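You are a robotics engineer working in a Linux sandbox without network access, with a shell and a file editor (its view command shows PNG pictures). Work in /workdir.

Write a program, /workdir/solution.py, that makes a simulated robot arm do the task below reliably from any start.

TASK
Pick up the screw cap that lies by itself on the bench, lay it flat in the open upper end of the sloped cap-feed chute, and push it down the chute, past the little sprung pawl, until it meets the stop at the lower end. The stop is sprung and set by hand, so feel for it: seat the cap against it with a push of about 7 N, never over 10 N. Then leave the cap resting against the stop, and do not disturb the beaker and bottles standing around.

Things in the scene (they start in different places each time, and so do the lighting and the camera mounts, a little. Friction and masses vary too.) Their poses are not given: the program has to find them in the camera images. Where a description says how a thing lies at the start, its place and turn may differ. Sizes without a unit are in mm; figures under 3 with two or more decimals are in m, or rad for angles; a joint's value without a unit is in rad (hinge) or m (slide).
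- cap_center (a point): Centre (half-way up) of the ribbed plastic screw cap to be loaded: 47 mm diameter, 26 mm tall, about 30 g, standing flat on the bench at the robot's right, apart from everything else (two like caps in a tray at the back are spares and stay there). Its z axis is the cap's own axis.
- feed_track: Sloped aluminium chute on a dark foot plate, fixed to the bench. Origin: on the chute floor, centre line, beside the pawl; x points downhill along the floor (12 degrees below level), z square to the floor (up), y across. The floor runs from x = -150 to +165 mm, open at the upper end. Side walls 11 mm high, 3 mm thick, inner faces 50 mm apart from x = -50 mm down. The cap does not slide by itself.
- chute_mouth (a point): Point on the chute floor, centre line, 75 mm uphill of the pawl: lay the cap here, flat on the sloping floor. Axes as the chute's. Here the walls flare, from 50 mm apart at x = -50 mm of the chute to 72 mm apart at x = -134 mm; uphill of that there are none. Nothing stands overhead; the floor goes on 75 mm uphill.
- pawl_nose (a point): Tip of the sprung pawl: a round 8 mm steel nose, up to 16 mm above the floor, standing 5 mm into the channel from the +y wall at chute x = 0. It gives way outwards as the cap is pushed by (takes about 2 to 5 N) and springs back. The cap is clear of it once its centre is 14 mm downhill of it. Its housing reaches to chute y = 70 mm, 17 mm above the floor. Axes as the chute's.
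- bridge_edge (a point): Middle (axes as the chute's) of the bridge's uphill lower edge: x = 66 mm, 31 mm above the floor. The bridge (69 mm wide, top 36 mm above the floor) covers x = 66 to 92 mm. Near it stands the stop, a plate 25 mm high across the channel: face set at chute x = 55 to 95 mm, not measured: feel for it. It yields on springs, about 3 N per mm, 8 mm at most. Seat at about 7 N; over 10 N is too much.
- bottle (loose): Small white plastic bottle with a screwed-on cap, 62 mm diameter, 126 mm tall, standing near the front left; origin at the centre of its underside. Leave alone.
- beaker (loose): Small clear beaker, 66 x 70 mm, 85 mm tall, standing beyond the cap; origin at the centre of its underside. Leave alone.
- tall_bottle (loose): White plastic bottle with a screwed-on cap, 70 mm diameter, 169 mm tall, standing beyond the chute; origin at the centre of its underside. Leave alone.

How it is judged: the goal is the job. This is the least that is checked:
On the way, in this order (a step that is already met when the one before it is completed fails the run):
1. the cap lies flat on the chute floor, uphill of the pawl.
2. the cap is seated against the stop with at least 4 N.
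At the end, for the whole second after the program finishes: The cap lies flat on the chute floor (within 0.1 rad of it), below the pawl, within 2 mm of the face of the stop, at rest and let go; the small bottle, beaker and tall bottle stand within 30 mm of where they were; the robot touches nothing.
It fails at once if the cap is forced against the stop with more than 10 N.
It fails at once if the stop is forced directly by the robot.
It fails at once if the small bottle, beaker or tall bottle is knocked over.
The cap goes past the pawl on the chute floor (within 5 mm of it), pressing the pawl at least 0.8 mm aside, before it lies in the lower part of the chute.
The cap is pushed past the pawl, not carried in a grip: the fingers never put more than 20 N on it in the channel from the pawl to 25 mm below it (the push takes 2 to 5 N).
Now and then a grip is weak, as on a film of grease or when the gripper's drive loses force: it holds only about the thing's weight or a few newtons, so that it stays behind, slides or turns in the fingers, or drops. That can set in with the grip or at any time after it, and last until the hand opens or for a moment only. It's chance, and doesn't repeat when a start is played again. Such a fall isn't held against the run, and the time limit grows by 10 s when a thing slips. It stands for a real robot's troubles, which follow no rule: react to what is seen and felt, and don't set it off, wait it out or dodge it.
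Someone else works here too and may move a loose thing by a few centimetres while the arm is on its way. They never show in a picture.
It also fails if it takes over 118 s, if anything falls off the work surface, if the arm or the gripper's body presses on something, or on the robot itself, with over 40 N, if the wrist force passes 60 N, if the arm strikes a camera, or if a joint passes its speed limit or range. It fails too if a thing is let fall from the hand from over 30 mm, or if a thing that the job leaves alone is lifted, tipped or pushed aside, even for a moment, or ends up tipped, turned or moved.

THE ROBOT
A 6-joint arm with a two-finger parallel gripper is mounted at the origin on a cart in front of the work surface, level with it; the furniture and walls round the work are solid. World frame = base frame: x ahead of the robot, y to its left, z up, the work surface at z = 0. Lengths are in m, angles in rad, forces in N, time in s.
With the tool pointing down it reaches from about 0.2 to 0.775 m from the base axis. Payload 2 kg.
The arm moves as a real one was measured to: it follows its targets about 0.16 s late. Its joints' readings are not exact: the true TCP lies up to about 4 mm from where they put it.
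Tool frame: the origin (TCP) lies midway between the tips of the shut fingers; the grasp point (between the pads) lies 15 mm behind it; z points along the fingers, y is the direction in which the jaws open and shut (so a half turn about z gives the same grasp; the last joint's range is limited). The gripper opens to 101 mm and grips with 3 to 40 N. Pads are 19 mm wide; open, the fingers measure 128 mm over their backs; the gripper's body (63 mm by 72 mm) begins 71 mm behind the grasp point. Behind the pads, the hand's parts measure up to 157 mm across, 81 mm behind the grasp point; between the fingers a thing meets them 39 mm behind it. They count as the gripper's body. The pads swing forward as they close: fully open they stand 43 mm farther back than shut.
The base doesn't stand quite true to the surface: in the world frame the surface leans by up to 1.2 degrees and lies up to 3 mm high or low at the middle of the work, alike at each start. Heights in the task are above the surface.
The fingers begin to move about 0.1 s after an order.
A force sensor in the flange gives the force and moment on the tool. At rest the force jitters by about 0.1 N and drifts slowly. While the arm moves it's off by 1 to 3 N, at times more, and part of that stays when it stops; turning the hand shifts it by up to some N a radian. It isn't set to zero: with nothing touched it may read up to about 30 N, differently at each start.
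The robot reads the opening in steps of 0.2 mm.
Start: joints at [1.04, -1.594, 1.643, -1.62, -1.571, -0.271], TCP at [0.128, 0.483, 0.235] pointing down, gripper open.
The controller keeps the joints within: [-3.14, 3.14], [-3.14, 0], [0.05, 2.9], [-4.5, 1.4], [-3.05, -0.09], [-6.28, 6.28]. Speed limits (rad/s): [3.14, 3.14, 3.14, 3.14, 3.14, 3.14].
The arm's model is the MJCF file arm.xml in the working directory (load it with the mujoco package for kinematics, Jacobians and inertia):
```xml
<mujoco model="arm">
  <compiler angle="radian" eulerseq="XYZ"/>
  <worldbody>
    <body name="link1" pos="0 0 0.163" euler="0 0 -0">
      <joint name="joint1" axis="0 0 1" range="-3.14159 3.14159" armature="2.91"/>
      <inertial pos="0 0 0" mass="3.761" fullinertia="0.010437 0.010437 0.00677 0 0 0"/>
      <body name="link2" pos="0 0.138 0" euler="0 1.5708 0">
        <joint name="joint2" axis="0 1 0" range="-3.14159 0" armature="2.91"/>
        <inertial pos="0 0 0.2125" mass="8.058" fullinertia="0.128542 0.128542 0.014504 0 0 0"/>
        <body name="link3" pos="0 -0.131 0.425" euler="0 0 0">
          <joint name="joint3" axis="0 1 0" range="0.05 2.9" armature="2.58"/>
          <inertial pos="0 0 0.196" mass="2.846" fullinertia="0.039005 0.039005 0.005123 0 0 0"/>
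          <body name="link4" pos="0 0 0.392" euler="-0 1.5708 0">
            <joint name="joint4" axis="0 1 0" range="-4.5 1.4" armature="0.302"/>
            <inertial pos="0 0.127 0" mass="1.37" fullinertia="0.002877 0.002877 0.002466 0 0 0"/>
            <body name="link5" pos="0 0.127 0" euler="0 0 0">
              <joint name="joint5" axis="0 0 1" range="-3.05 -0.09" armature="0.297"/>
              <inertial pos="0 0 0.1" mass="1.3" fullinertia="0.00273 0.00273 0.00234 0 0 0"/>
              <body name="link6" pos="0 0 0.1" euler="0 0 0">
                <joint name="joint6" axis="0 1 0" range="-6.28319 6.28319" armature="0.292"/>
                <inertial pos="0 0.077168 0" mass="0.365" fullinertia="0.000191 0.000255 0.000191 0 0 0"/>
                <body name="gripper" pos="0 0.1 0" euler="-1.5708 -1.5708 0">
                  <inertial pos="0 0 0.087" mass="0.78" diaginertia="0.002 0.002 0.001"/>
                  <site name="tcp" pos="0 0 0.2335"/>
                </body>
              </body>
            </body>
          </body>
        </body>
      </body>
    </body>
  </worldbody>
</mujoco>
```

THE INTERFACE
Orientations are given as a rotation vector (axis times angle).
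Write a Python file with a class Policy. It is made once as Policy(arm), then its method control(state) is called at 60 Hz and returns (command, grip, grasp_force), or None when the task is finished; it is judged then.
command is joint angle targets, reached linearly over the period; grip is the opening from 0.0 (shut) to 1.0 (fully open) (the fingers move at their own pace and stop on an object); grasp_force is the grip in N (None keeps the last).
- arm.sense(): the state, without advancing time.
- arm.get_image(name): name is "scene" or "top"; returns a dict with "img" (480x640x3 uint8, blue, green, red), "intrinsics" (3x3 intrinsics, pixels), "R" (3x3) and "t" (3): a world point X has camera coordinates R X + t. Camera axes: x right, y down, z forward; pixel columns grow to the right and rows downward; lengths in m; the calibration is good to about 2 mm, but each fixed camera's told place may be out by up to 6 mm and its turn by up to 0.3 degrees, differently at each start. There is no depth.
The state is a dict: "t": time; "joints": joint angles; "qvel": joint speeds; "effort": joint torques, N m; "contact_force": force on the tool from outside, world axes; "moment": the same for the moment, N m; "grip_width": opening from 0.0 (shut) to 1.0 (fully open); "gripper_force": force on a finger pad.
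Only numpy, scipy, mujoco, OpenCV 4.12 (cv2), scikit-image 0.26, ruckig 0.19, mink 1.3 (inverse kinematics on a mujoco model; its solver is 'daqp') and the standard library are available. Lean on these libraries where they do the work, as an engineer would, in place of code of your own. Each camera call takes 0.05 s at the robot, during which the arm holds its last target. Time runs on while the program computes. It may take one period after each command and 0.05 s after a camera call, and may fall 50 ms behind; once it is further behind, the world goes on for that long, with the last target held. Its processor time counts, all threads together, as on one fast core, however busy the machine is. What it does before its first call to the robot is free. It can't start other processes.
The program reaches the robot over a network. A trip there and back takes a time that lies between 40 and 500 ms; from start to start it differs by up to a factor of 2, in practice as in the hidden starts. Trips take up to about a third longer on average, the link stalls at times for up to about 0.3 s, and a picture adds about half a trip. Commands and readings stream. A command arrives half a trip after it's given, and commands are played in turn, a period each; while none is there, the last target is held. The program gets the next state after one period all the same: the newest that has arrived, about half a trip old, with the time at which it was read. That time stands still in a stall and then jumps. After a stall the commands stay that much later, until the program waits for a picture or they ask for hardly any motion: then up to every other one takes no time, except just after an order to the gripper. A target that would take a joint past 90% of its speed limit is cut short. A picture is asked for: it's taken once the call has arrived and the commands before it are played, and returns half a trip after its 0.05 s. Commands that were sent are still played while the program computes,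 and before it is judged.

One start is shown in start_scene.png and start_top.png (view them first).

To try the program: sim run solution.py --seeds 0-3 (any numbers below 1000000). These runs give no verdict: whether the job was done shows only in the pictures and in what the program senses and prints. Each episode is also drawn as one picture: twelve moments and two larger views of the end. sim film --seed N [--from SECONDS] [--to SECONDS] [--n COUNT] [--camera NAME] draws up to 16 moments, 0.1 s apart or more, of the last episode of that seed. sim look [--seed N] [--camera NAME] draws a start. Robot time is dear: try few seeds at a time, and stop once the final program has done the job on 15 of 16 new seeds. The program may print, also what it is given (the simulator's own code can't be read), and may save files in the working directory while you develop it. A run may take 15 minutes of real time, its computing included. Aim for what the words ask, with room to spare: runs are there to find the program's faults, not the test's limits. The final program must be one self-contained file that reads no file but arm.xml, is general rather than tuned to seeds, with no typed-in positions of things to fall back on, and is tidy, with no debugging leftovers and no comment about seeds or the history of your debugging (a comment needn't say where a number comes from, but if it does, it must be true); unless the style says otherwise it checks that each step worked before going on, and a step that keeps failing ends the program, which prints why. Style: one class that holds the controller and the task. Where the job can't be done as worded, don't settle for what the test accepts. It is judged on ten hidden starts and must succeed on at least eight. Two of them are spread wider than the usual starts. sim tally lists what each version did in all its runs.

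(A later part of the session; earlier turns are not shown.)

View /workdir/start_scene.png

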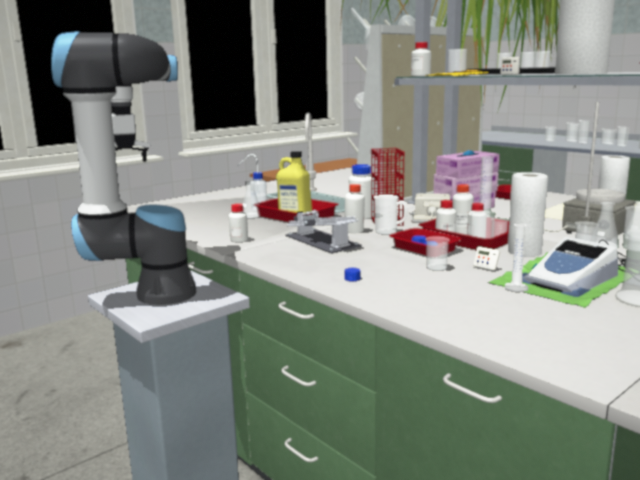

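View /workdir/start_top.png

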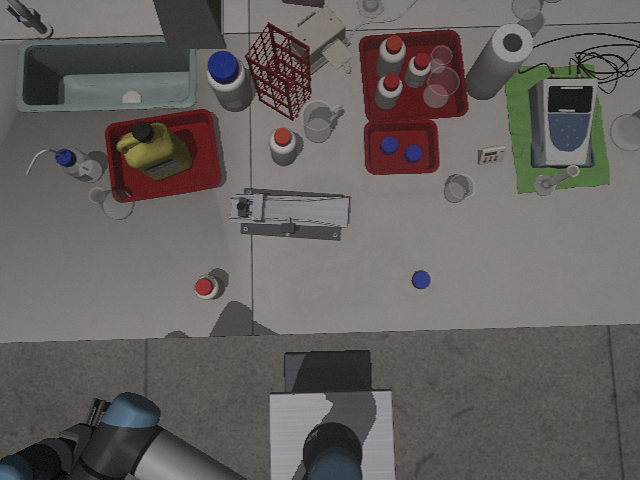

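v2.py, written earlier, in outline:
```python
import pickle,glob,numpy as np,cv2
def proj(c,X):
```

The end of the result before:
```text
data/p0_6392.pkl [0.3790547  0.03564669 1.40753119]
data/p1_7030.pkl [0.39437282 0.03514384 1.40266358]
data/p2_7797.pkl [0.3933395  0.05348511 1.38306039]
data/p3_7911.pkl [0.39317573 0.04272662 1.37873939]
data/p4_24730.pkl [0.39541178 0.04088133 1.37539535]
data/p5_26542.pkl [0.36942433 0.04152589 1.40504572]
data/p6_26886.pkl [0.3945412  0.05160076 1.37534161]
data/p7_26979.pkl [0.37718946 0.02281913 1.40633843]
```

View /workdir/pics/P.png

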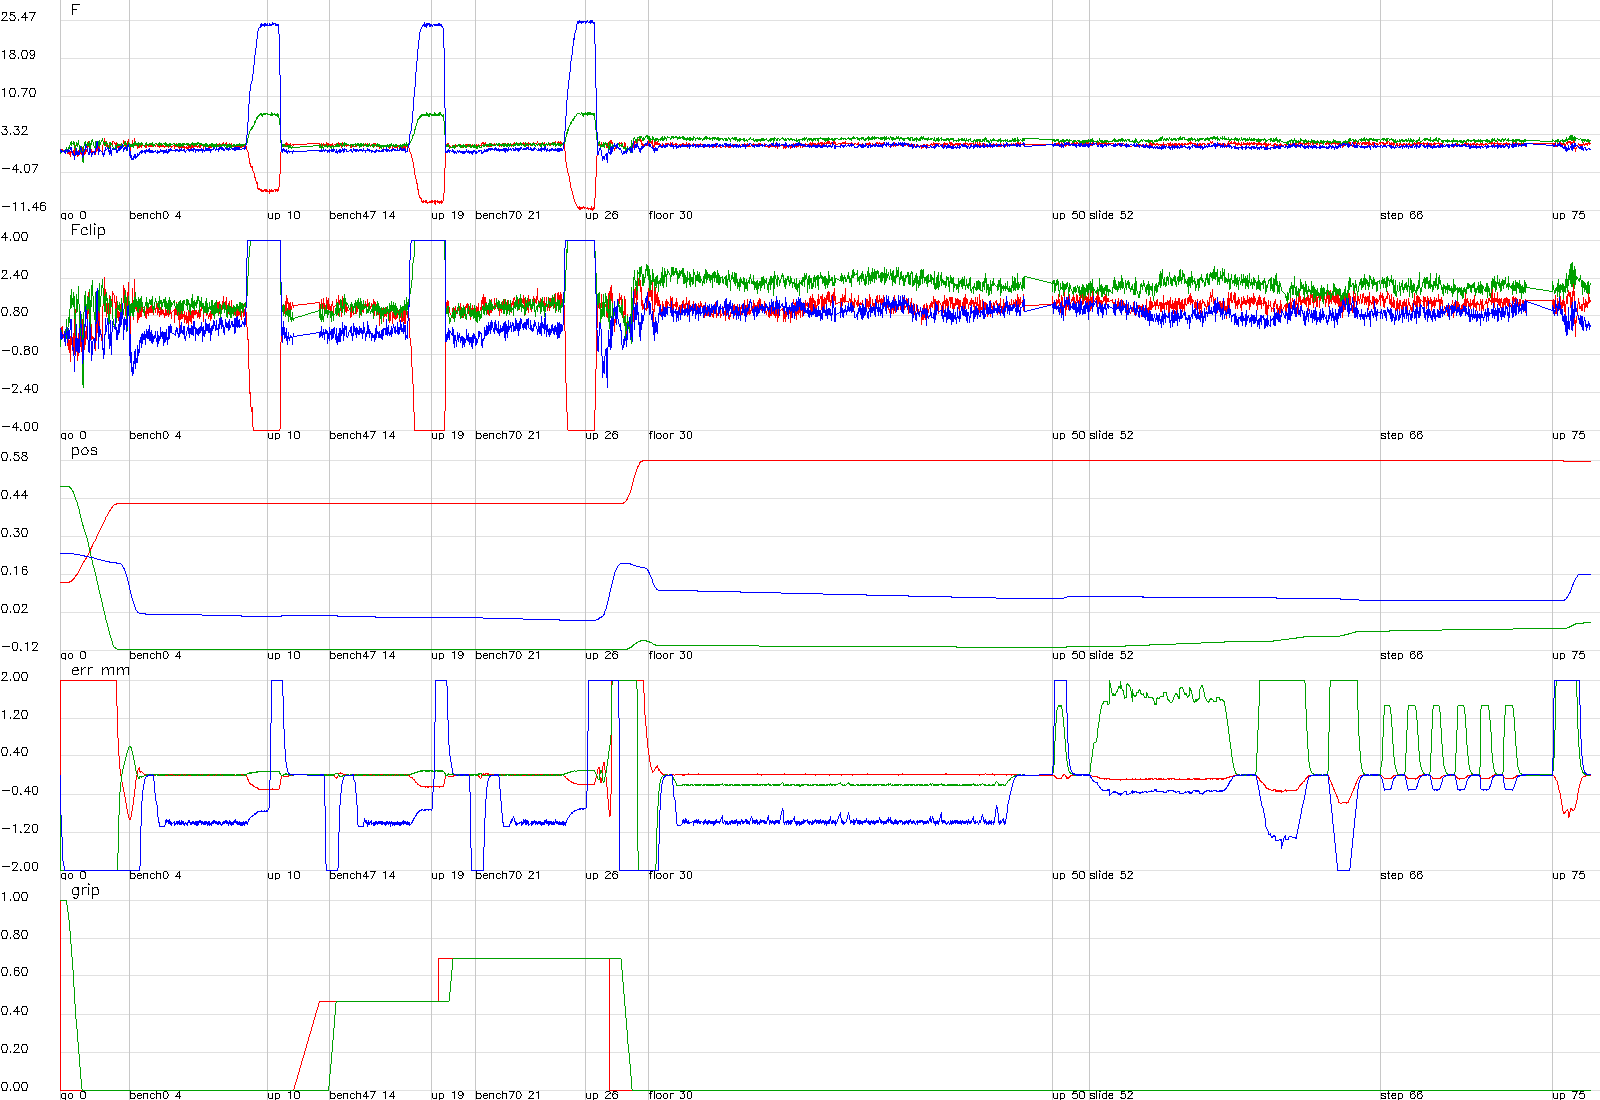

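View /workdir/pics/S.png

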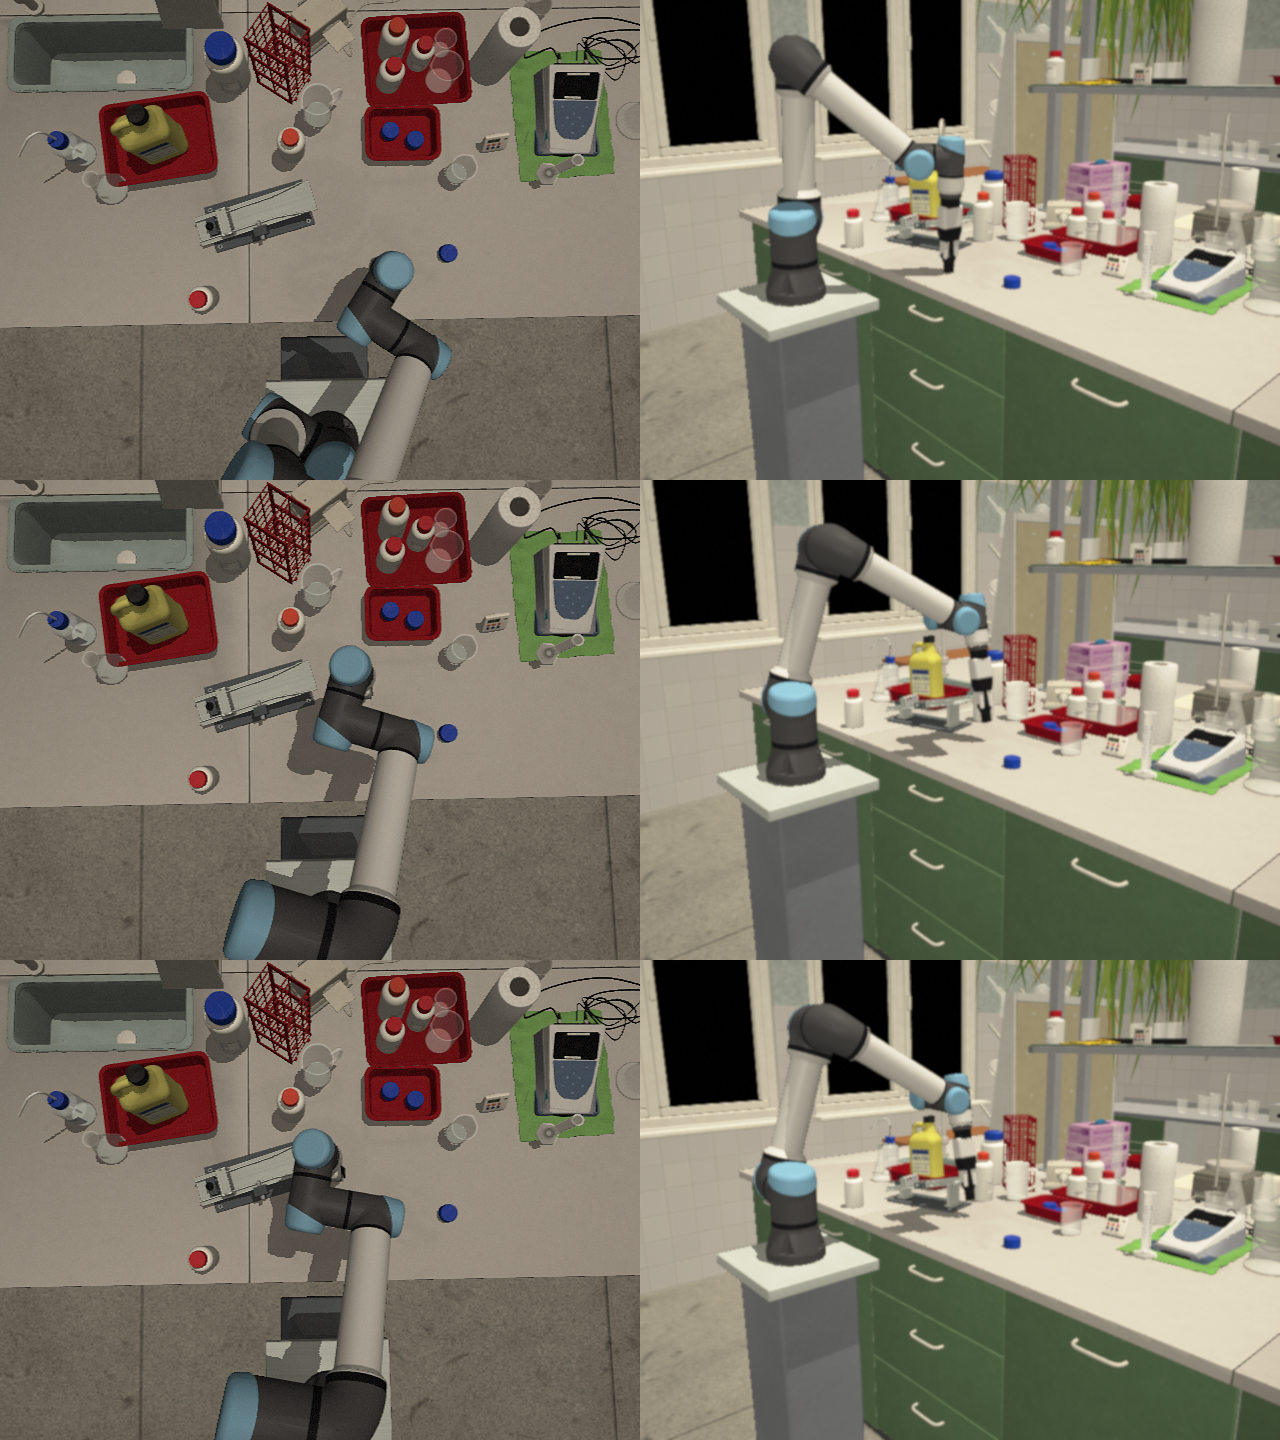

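```bash
cd /workdir; cat > solution.py <<'E'
"""Load the lone screw cap into the feed chute and seat it against the sprung stop.

The top camera finds the chute and the cap. Touch gives the heights. Squeezing the
cap from two sides brings it to a point the arm knows, and a picture of it there
ties the camera to the arm. The cap is laid in the mouth and pushed down with the
shut fingers. Wherever contact is expected, the target leads the last position
read by a short distance only, so the force is bounded whatever the link's delay.
"""
from collections import deque

import cv2
import mink
import mujoco
import numpy as np
from ruckig import InputParameter, Ruckig, Trajectory
from scipy.ndimage import map_coordinates
from scipy.optimize import minimize
from scipy.spatial.transform import Rotation

DT = 1 / 60
UP = np.array([0.0, 0.0, 1.0])
TRIES = 4

CAP_RADIUS, CAP_HEIGHT = 0.0235, 0.026

# The chute, in its own frame unless said otherwise.
SLOPE = np.radians(12)
PAWL_HEIGHT = 0.065             # of the floor at the pawl, above the bench
FLOOR_X, FLOOR_HALF_WIDTH = (-0.150, 0.165), 0.038
PLATE_HALF, PLATE_TOP = (0.135, 0.063), 0.008
PLATE_TO_PAWL = 0.0035          # from the plate's centre, level and downhill
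WALL_HEIGHT = 0.011
MOUTH_X = -0.075
STOP_X = (0.055, 0.095)
STOP_STIFFNESS = 3000.0
SEAT_FORCE = 7.0

# The hand.
FULL_OPENING = 0.101
WIDE_OPENING = 0.088            # at grasp height, the tips then pass over the cap
RELEASE_OPENING = 0.060
PAD_HALF_WIDTH = 0.0095
PAD_SETBACK = 0.0064            # of the tips from the TCP, with the cap between them
GRASP_TIP_HEIGHT = 0.011        # above the cap's underside
PUSH_TIP_HEIGHT = 0.008         # above the floor
GRIP_FORCE = 10.0
TRAVEL_HEIGHT = 0.22            # over the bottles
CARRY_HEIGHT = 0.135            # over the chute and the beaker


class Failure(Exception):
    """A step that cannot be completed."""


class Policy:
    """The task is a generator that yields once per control period."""

    def __init__(self, arm):
        self.arm = arm
        model = mujoco.MjModel.from_xml_path("arm.xml")
        self.commanded = mink.Configuration(model)
        self.measured = mink.Configuration(model)
        self.ik = mink.FrameTask("tcp", "site", position_cost=1.0, orientation_cost=1.0)
        self.pos = self.rot = None              # commanded TCP pose
        self.opening, self.grip_force = FULL_OPENING, GRIP_FORCE
        self.forces = deque(maxlen=15)
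        self.camera_error = np.zeros(3)         # seen position minus the arm's
        self.bench = 0.0                        # bench height, as the arm reads it
        self.steps = self.task()

    def control(self, state):
        self.state = state
        self.forces.append(state["contact_force"])
        self.width = state["grip_width"] * FULL_OPENING
        self.measured.update(state["joints"])
        pose = self.measured.get_transform_frame_to_world("tcp", "site")
        self.tcp = pose.translation()
        if self.pos is None:
            self.commanded.update(state["joints"])
            self.pos, self.rot = self.tcp, pose.rotation().as_matrix()
        try:
            next(self.steps)
        except StopIteration:
            return None
        except Failure as why:
            self.say(f"giving up: {why}")
            return None
        return self.commanded.q, self.opening / FULL_OPENING, self.grip_force

    def say(self, text):
        print(f"[{self.state['t']:5.1f} s] {text}")

    # ------------------------------------------------------------------ the task

    def task(self):
        self.survey()
        self.opening = 0.0
        yield from self.move(self.level(self.viewpoint(), TRAVEL_HEIGHT), self.grasp_rot(np.pi / 4))
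        yield from self.retry("feeling the cap's height", self.feel_cap_top)
        yield from self.retry("centring the cap", self.centre_cap)
        yield from self.retry("laying the cap in the chute", self.load_cap)
        yield from self.push_past_pawl()
        yield from self.seat_cap()
        yield from self.leave_cap()

    def retry(self, what, step):
        """Run a step, which returns None or what went wrong, until it works."""
        for _ in range(TRIES):
            trouble = yield from step()
            if trouble is None:
                return
            self.say(f"{what}: {trouble}")
        raise Failure(f"{what} failed {TRIES} times")

    def survey(self):
        """Find the chute and tell the lone cap from the other blue things."""
        view = self.arm.get_image("top")
        self.find_chute(view)
        blobs = self.blue_blobs(view)
        lone = [b for b in blobs if b["on_bench"] and 0.8 < b["size"] < 1.5
                and 0.2 < np.linalg.norm(b["at"][:2]) < 0.775]
        if not lone:
            raise Failure("no cap stands by itself on the bench")
        cap = min(lone, key=lambda b: np.linalg.norm(b["at"] - self.on_chute(MOUTH_X)))
        self.cap = cap["at"]
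        self.other_blue = [b["at"] for b in blobs if b is not cap]
        self.say(f"cap at {self.cap[:2].round(3)}, pawl at {self.origin[:2].round(3)}")

    def feel_cap_top(self):
        """Touch the cap's top with the shut fingers, for the height of the bench."""
        self.opening = 0.0
        yield from self.look_from(self.viewpoint())
        yield from self.move(self.level(self.cap, CAP_HEIGHT + 0.04), self.grasp_rot(np.pi / 4))
        yield from self.move(self.level(self.cap, CAP_HEIGHT + 0.011))
        touch = yield from self.feel(-UP, reach=0.021, lead=0.001, threshold=2.5)
        yield from self.move(self.pos + 0.012 * UP)
        if touch is None:
            return "nothing was felt"
        self.bench = touch[2] - CAP_HEIGHT
        self.origin[2] += self.bench
        self.cap[2] += self.bench
        self.say(f"bench at z = {1e3 * self.bench:.1f} mm")

    def centre_cap(self):
        """Squeeze the cap from two sides, then see where the camera puts it."""
        centre = self.cap.copy()
        for turn in (np.pi / 4, -np.pi / 4):
            gripped = yield from self.grip_at(centre, self.grasp_rot(turn))
            yield from self.open_to(WIDE_OPENING)
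            if not gripped:
                break
        yield from self.look_from(self.viewpoint())
        error = self.level(self.cap - centre, -self.bench)
        if not gripped or np.linalg.norm(error) > 0.018:
            return "the cap was not where it had been seen"
        self.camera_error += error
        self.origin -= error
        self.cap -= error
        self.say(f"camera error {(1e3 * self.camera_error[:2]).round(1)} mm")

    def load_cap(self):
        """Pick the cap up from where it was last seen and lay it in the mouth."""
        trouble = yield from self.pick_cap()
        if trouble is None:
            trouble = yield from self.lay_cap()
        yield from self.open_to(RELEASE_OPENING)
        yield from self.look_from(self.viewpoint())
        x, y, _ = self.in_chute(self.cap)
        self.say(f"cap at chute x = {1e3 * x:.1f}, y = {1e3 * y:.1f} mm")
        half_gap = np.interp(x, [-0.134, -0.050], [0.036, 0.025])
        if self.cap_on_chute and -0.12 < x < -0.02 and abs(y) < half_gap - CAP_RADIUS + 0.001:
            return None
        return trouble or "the cap does not lie flat between the walls"

    def pick_cap(self):
        if not (yield from self.grip_at(self.cap, self.grasp_rot(0.0))):
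            return "the grip missed"
        yield from self.move(self.level(self.pos, CARRY_HEIGHT), stop=self.cap_lost)
        if self.cap_lost():
            return "the cap slipped out"

    def lay_cap(self):
        normal = self.axes[:, 2]
        held = GRASP_TIP_HEIGHT - PAD_SETBACK   # the TCP above the cap's underside
        above = self.on_chute(MOUTH_X, held + 0.045)
        yield from self.move(above, self.tool_rot(self.axes[:, 0], normal), stop=self.cap_lost)
        if not self.cap_lost():
            yield from self.move(self.on_chute(MOUTH_X, held + WALL_HEIGHT + 0.004))
            yield from self.settle()
        if self.cap_lost():
            return "the cap slipped out"
        touch = yield from self.feel(-normal, reach=WALL_HEIGHT + 0.010, lead=0.002, threshold=2.0)
        if touch is not None:
            rise = self.in_chute(touch)[2] - held
            self.say(f"floor felt {1e3 * rise:.1f} mm above its estimate")
            if abs(rise) < 0.005:
                self.origin += rise * normal

    def push_past_pawl(self):
        downhill, across, normal = self.axes.T
        nose = PAD_HALF_WIDTH + CAP_RADIUS      # the cap's centre ahead of the TCP
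        start = self.in_chute(self.cap)[0] - nose - 0.010
        self.opening = 0.0
        yield from self.move(self.on_chute(start, 0.055), self.tool_rot(across, normal))
        yield from self.open_to(0.0)
        yield from self.move(self.on_chute(start, PUSH_TIP_HEIGHT), speed=0.08)
        end = STOP_X[0] - CAP_RADIUS - 0.009 - nose
        if (yield from self.feel(downhill, reach=end - start, lead=0.008, threshold=9.0, speed=0.02)) is not None:
            yield from self.move(self.pos - 0.015 * downhill)
            raise Failure("the cap jams in the chute")

    def seat_cap(self):
        downhill = self.axes[:, 0]
        last = STOP_X[1] + 0.008 - 2 * CAP_RADIUS - PAD_HALF_WIDTH
        force = 0.0
        while force < 2.5:
            reach = last - self.in_chute(self.pos)[0]
            touch = yield from self.feel(downhill, reach, lead=0.0016, threshold=1.5)
            if touch is None:
                raise Failure("the stop was not felt")
            force = yield from self.steady_push(downhill)
        self.stop_face = self.in_chute(touch)[0] + PAD_HALF_WIDTH + 2 * CAP_RADIUS
        for _ in range(TRIES + 1):
            self.say(f"{force:.1f} N at {1e3 * (self.pos - touch) @ downhill:.2f} mm")
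            if abs(force - SEAT_FORCE) < 0.5:
                self.say(f"seated with {force:.1f} N, stop at x = {1e3 * self.stop_face:.1f} mm")
                return
            yield from self.move(self.pos + (SEAT_FORCE - force) / STOP_STIFFNESS * downhill, speed=0.005)
            force = yield from self.steady_push(downhill)
        raise Failure("the seating force was not reached")

    def leave_cap(self):
        downhill, _, normal = self.axes.T
        yield from self.move(self.pos - 0.004 * downhill, speed=0.004)
        yield from self.move(self.pos - 0.012 * downhill, speed=0.05)
        yield from self.move(self.pos + 0.06 * normal)
        yield from self.move(self.on_chute(FLOOR_X[0], 0.06))
        yield from self.settle()
        self.arm.get_image("top")

    # ------------------------------------------------------------------ geometry

    def level(self, point, height):
        """The point at a height above the bench, straight over or under another."""
        return np.array([point[0], point[1], self.bench + height])

    def on_chute(self, x, z=0.0):
        return self.origin + self.axes @ [x, 0.0, z]

    def in_chute(self, point):
        return (point - self.origin) @ self.axes

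    def tool_rot(self, jaws, normal=UP):
        """Fingers against the normal, jaws along a line, by the smaller turn."""
        jaws = jaws if jaws @ self.rot[:, 1] >= 0 else -jaws
        return np.column_stack([np.cross(normal, jaws), jaws, -normal])

    def grasp_rot(self, turn):
        """Fingers down, jaws turned from the line that keeps them clearest of the chute."""
        x, y, _ = self.in_chute(self.cap)
        nearest = [np.clip(x, *FLOOR_X), np.clip(y, -FLOOR_HALF_WIDTH, FLOOR_HALF_WIDTH), 0.0]
        away = self.cap - self.origin - self.axes @ nearest
        yaw = np.arctan2(away[1], away[0]) + np.pi / 2 + turn
        return self.tool_rot(np.array([np.cos(yaw), np.sin(yaw), 0.0]))

    def viewpoint(self):
        """A TCP position near the cap that leaves it in the top camera's sight."""
        return self.level(self.cap + [0.0, -0.10, 0.0], CARRY_HEIGHT)

    # -------------------------------------------------------------------- motion

    def aim(self, pos, rot):
        self.pos, self.rot = pos, rot
        self.ik.set_target(mink.SE3.from_rotation_and_translation(mink.SO3.from_matrix(rot), pos))
        for _ in range(2):
            step = mink.solve_ik(self.commanded, [self.ik], 1.0, "daqp", damping=1e-6)
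            self.commanded.integrate_inplace(step, 1.0)

    def move(self, pos, rot=None, speed=0.4, stop=None):
        """Jerk-limited straight move; brakes early once stop() holds."""
        pos0, rot0 = self.pos, self.rot
        turn = np.zeros(3) if rot is None else Rotation.from_matrix(rot @ rot0.T).as_rotvec()
        length, angle = np.linalg.norm(pos - pos0) + 1e-6, np.linalg.norm(turn) + 1e-6
        plan = InputParameter(1)
        plan.target_position = [1.0]
        plan.max_velocity = [min(speed / length, 1.8 / angle)]
        plan.max_acceleration = [min(1.0 / length, 5.0 / angle)]
        plan.max_jerk = [min(8.0 / length, 40.0 / angle)]
        path = Trajectory(1)
        Ruckig(1).calculate(plan, path)
        for t in np.arange(DT, path.duration + DT, DT):
            s = path.at_time(min(t, path.duration))[0][0]
            self.aim(pos0 + s * (pos - pos0), Rotation.from_rotvec(s * turn).as_matrix() @ rot0)
            yield

    def wait_for(self, condition, timeout, periods=1):
        """Wait until a condition has held in several fresh readings running."""
        held, seen = 0, None
        for _ in range(round(timeout / DT)):
            if self.state["t"] != seen:
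                held, seen = held + 1 if condition() else 0, self.state["t"]
            if held >= periods:
                return True
            yield
        return False

    def settle(self, periods=10):
        """Wait until the arm is read to be at its target."""
        if not (yield from self.wait_for(lambda: np.linalg.norm(self.tcp - self.pos) < 0.0005, 3.0, periods)):
            raise Failure("the arm is held off its target")

    def feel(self, direction, reach, lead, threshold, speed=0.008):
        """Creep on until something pushes back; returns the TCP at that moment, or None."""
        yield from self.settle(periods=self.forces.maxlen)
        self.zero = np.mean(self.forces, axis=0)
        start, gone = self.pos, 0.0
        for _ in range(round((5.0 + 1.5 * reach / lead) / DT)):
            read = (self.tcp - start) @ direction
            push = (self.zero - np.mean(list(self.forces)[-3:], axis=0)) @ direction
            if push > threshold:
                return self.tcp
            if read > reach - 0.0003:
                return None
            gone = max(gone, min(gone + speed * DT, read + lead, reach))
            self.aim(start + gone * direction, self.rot)
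            yield
        raise Failure("the arm does not advance")

    def steady_push(self, direction):
        """The force put on things along a direction, once the arm has come to rest."""
        yield from self.wait_for(lambda: False, 1.2)
        return (self.zero - np.mean(self.forces, axis=0)) @ direction

    def open_to(self, opening):
        self.opening = opening
        if not (yield from self.wait_for(lambda: abs(self.width - opening) < 0.003, 3.0)):
            raise Failure("the fingers are blocked")

    def grip_at(self, centre, rot):
        """Come down over a flat cap and close on it; returns whether it is held."""
        grasp = centre + (GRASP_TIP_HEIGHT - PAD_SETBACK - CAP_HEIGHT / 2) * UP
        self.opening = WIDE_OPENING
        if np.linalg.norm((self.pos - grasp)[:2]) > 0.002:
            yield from self.move(grasp + 0.06 * UP, rot)
        yield from self.open_to(WIDE_OPENING)
        yield from self.move(grasp, rot)
        yield from self.wait_for(lambda: False, 0.1)
        self.opening = 0.0
        yield from self.wait_for(lambda: self.state["gripper_force"] > 0.5 * GRIP_FORCE or self.cap_lost(), 2.5, 6)
        self.say(f"grip {1e3 * self.width:.1f} mm {self.state['gripper_force']:.1f} N")
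        return abs(self.width - 2 * CAP_RADIUS) < 0.003

    def cap_lost(self):
        return self.width < 2 * CAP_RADIUS - 0.004

    def look_from(self, viewpoint):
        """Take the hand up and aside, and find the cap afresh."""
        if self.pos[2] < viewpoint[2] - 0.06:
            yield from self.move(self.pos + 0.05 * UP)
        yield from self.move(viewpoint)
        yield from self.wait_for(lambda: False, 0.1)
        self.find_cap(self.arm.get_image("top"))

    # -------------------------------------------------------------------- vision

    @staticmethod
    def project(view, points):
        pixels = (points @ view["R"].T + view["t"]) @ view["intrinsics"].T
        return pixels[..., :2] / pixels[..., 2:]

    @staticmethod
    def intersect(view, pixels, point, normal):
        """Where the rays through pixels meet a plane."""
        eye = -view["R"].T @ view["t"]
        rays = np.insert(pixels, 2, 1.0, axis=-1) @ np.linalg.inv(view["intrinsics"]).T @ view["R"]
        return eye + rays * ((point - eye) @ normal / (rays @ normal))[..., None]

    def blue_blobs(self, view):
        """Patches of the cap's blue, placed and sized as if they lay on the bench."""
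        hue, saturation, value = cv2.split(cv2.cvtColor(view["img"], cv2.COLOR_BGR2HSV))
        blue = (abs(hue.astype(int) - 115) < 12) & (saturation > 110) & (value > 25)
        count, labels, stats, _ = cv2.connectedComponentsWithStats(blue.astype(np.uint8))
        blobs = []
        for label in range(1, count):
            if stats[label, cv2.CC_STAT_AREA] < 25:
                continue
            mask = (labels == label).astype(np.uint8)
            pixels = cv2.findNonZero(mask)[:, 0].astype(float)
            points = self.intersect(view, pixels, CAP_HEIGHT / 2 * UP, UP)
            spread, lines = np.linalg.eigh(np.cov(points[:, :2].T))
            ring = cv2.dilate(mask, np.ones((13, 13))) > cv2.dilate(mask, np.ones((5, 5)))
            blobs.append({"pixels": pixels, "at": points.mean(axis=0),
                          "size": 4 * np.sqrt(spread.prod()) / CAP_RADIUS ** 2,
                          "roundness": np.sqrt(spread[0] / spread[1]),
                          "on_bench": np.mean(saturation[ring] < 80) > 0.8})
        return blobs

    def find_cap(self, view):
        blobs = [b for b in self.blue_blobs(view) if b["size"] > 0.4
                 and all(np.linalg.norm(b["at"] - other) > 0.025 for other in self.other_blue)]
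        if not blobs:
            raise Failure("the cap is not in sight")
        blob = min(blobs, key=lambda b: np.linalg.norm(b["at"] - self.cap))
        shift = self.bench * UP - self.camera_error
        lying = self.intersect(view, blob["pixels"], self.on_chute(0.0, CAP_HEIGHT / 2) - shift, self.axes[:, 2])
        lying = lying.mean(axis=0) + shift
        x, y, _ = self.in_chute(lying)
        self.cap_on_chute = FLOOR_X[0] < x < FLOOR_X[1] and abs(y) < FLOOR_HALF_WIDTH
        self.cap = lying if self.cap_on_chute else blob["at"] + shift
        self.say(f"seen {self.cap.round(4)} size {blob['size']:.2f} round {blob['roundness']:.2f}")

    def find_chute(self, view):
        """Fit the edges of the foot plate and of the floor that runs over it."""
        grey = view["img"].mean(axis=2, dtype=np.float32)
        half_length, half_width = PLATE_HALF
        edges = []                              # a point, and the way from dark to light
        for side in (-1, 1):
            for x in np.arange(-0.124, 0.125, 0.004):
                if side > 0 and abs(x) < 0.03:  # the pawl's housing
                    continue
                edges.append([x, side * half_width, PLATE_TOP, 0, side, 0])
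                if -0.1 < x < 0.06 or x > 0.1:
                    edges.append([x, side * FLOOR_HALF_WIDTH, PAWL_HEIGHT - x * np.tan(SLOPE), 0, -side, 0])
            for y in np.arange(0.046, 0.061, 0.001):
                edges.append([side * half_length, y, PLATE_TOP, side, 0, 0])
                edges.append([half_length, side * y, PLATE_TOP, 1, 0, 0])
        points, ways = np.hsplit(np.array(edges), 2)
        pairs = np.stack([points + 0.002 * ways, points - 0.002 * ways])

        def contrast(pose):
            turned = pairs @ Rotation.from_rotvec(pose[2] * UP).as_matrix().T
            pixels = self.project(view, turned + [pose[0], pose[1], 0.0])
            light, dark = map_coordinates(smooth, [pixels[..., 1], pixels[..., 0]], order=3, prefilter=False)
            return np.mean(light - dark) / np.mean(light)

        pose = self.rough_plate_pose(view)
        for blur in (1.5, 0.3):
            smooth = cv2.GaussianBlur(grey, (0, 0), blur)
            simplex = pose + np.vstack([np.zeros(3), np.diag([0.002, 0.002, 0.015])])
            pose = minimize(lambda p: -contrast(p), pose, method="Nelder-Mead",
                            options={"initial_simplex": simplex, "xatol": 1e-4}).x
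        self.contrast = contrast(pose)
        if contrast(pose) < 0.25:
            raise Failure("the chute was not found")
        x, y, yaw = pose
        self.axes = Rotation.from_euler("ZY", [yaw, SLOPE]).as_matrix()
        self.origin = np.array([x + PLATE_TO_PAWL * np.cos(yaw), y + PLATE_TO_PAWL * np.sin(yaw), PAWL_HEIGHT])

    def rough_plate_pose(self, view):
        """Match the chute's pattern of dark and light all over the space in reach."""
        cell = 0.004
        xs, ys = np.arange(0.2, 0.85, cell), np.arange(-0.5, 0.55, cell)
        grid = np.stack(np.meshgrid(xs, ys, [PLATE_TOP], indexing="ij"), axis=-1)[:, :, 0]
        plan = cv2.remap(view["img"], self.project(view, grid).astype(np.float32), None, cv2.INTER_LINEAR)
        value = plan.max(axis=2).astype(np.float32)
        dark = np.clip((0.85 - value / np.median(value[xs > 0.35])) / 0.3, 0, 1).astype(np.float32)
        u, v = cell * np.mgrid[-42:43, -42:43]
        half_length, half_width = PLATE_HALF
        best = (-np.inf, None)
        for yaw in np.radians(np.arange(0, 360, 4)):
            x, y = u * np.cos(yaw) + v * np.sin(yaw), abs(v * np.cos(yaw) - u * np.sin(yaw))
            rim = (y > half_width - 0.012) & (y < half_width)
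            parts = [(1.0, rim & (abs(x) < half_length)),
                     (-0.7, (y > half_width + 0.003) & (y < half_width + 0.012) & (abs(x) < half_length)),
                     (-0.3, rim & (abs(x) > half_length) & (abs(x) < half_length + 0.015)),
                     (-0.5, (y < 0.02) & (x > -0.14) & (x < 0.04)),
                     (0.2, (y < 0.02) & (x > 0.10) & (x < 0.15))]     # the stop's block
            pattern = sum(weight * mask / mask.sum() for weight, mask in parts)
            score = cv2.filter2D(dark, -1, pattern.astype(np.float32), borderType=cv2.BORDER_CONSTANT)
            i, j = np.unravel_index(score.argmax(), score.shape)
            if score[i, j] > best[0]:
                best = (score[i, j], np.array([xs[i], ys[j], yaw]))
        return best[1]
E
for s in $(seq 100 131); do sim look --seed $s --camera top >/dev/null; done; ls pics | head -50
cat > tv.py <<'E'
from v2 import *
import solution as S,time
views=[d['top'][0] for d in D]
c=D[0]['top'][0]
for f in sorted(glob.glob('pics/look_1??*.png')): views.append({**c,'img':cv2.imread(f)})
out=[]
for v in views:
    class A:
        def get_image(s,n):return v
    p=S.Policy(A());p.state={'t':0};p.say=lambda t:None;t=time.process_time()
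    try:p.survey()
    except S.Failure as e:print(e,p.contrast);continue
    x,y,_=p.in_chute(p.cap*[1,1,0]+[0,0,.095])
    print('%.2fs'%(time.process_time()-t),p.origin[:2].round(3),np.degrees(np.arctan2(p.axes[1,0],p.axes[0,0])).round(1),'c%.2f'%p.contrast,p.cap[:2].round(3),'gap',np.hypot(min(x+.15,0),max(abs(y)-.038,0)).round(3),[b[:2].round(4).tolist() for b in p.other_blue if -.35<b[1]<-.1][:2])
    im=v['img'].copy()
    for x,y in((-.15,.038),(-.15,-.038),(.165,.038),(.165,-.038),(0,.02)):cv2.circle(im,tuple(proj(v,p.origin+p.axes@[x,y,0]).round().astype(int)),1,(0,255,0),-1)
    cv2.circle(im,tuple(proj(v,p.cap).round().astype(int)),2,(0,255,0),-1)
    out.append(im[110:340,170:490])
g=lambda L,n:np.vstack([np.hstack(L[i:i+n]) for i in range(0,len(L)-n+1,n)])
cv2.imwrite('pics/T.png',g(out,5))
E
python tv.py
```

View /workdir/pics/T.png

```text
F.png
P.png
S.png
T.png
film_9_1.png
look_1.png
look_10.png
look_11.png
look_12.png
look_13.png
look_14.png
look_15.png
look_16.png
look_17.png
look_18.png
look_19.png
look_2.png
look_20.png
look_21.png
look_22.png
look_23.png
look_24.png
look_25.png
look_26.png
look_27.png
look_28.png
look_29.png
look_3.png
look_30.png
look_31.png
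look_32.png
look_33.png
look_4.png
look_5.png
look_6.png
look_7.png
look_8.png
look_9.png
0.42s [ 0.446 -0.034] 75.8 c0.52 [ 0.491 -0.293] gap 0.114 [[0.8087, -0.1809], [0.7836, -0.2467]]
0.43s [ 0.575 -0.006] 92.9 c0.49 [ 0.457 -0.248] gap 0.126 [[0.8039, -0.1863], [0.779, -0.2523]]
0.43s [0.607 0.069] 73.1 c0.49 [ 0.486 -0.174] gap 0.118 [[0.8061, -0.1827], [0.7807, -0.2482]]
0.42s [0.575 0.181] 105.5 c0.46 [ 0.468 -0.315] gap 0.355 [[0.7981, -0.1738], [0.7732, -0.2392]]
0.41s [0.505 0.066] 75.2 c0.50 [ 0.451 -0.159] gap 0.082 [[0.7948, -0.1799], [0.7696, -0.2456]]
0.40s [0.452 0.141] 82.4 c0.49 [ 0.391 -0.219] gap 0.213 [[0.8009, -0.1818], [0.7754, -0.2471]]
0.41s [0.563 0.101] 80.6 c0.51 [ 0.502 -0.26 ] gap 0.215 [[0.8059, -0.1807], [0.7813, -0.2463]]
0.44s [0.466 0.024] 85.8 c0.43 [ 0.496 -0.388] gap 0.257 [[0.8081, -0.1842], [0.7828, -0.2503]]
```

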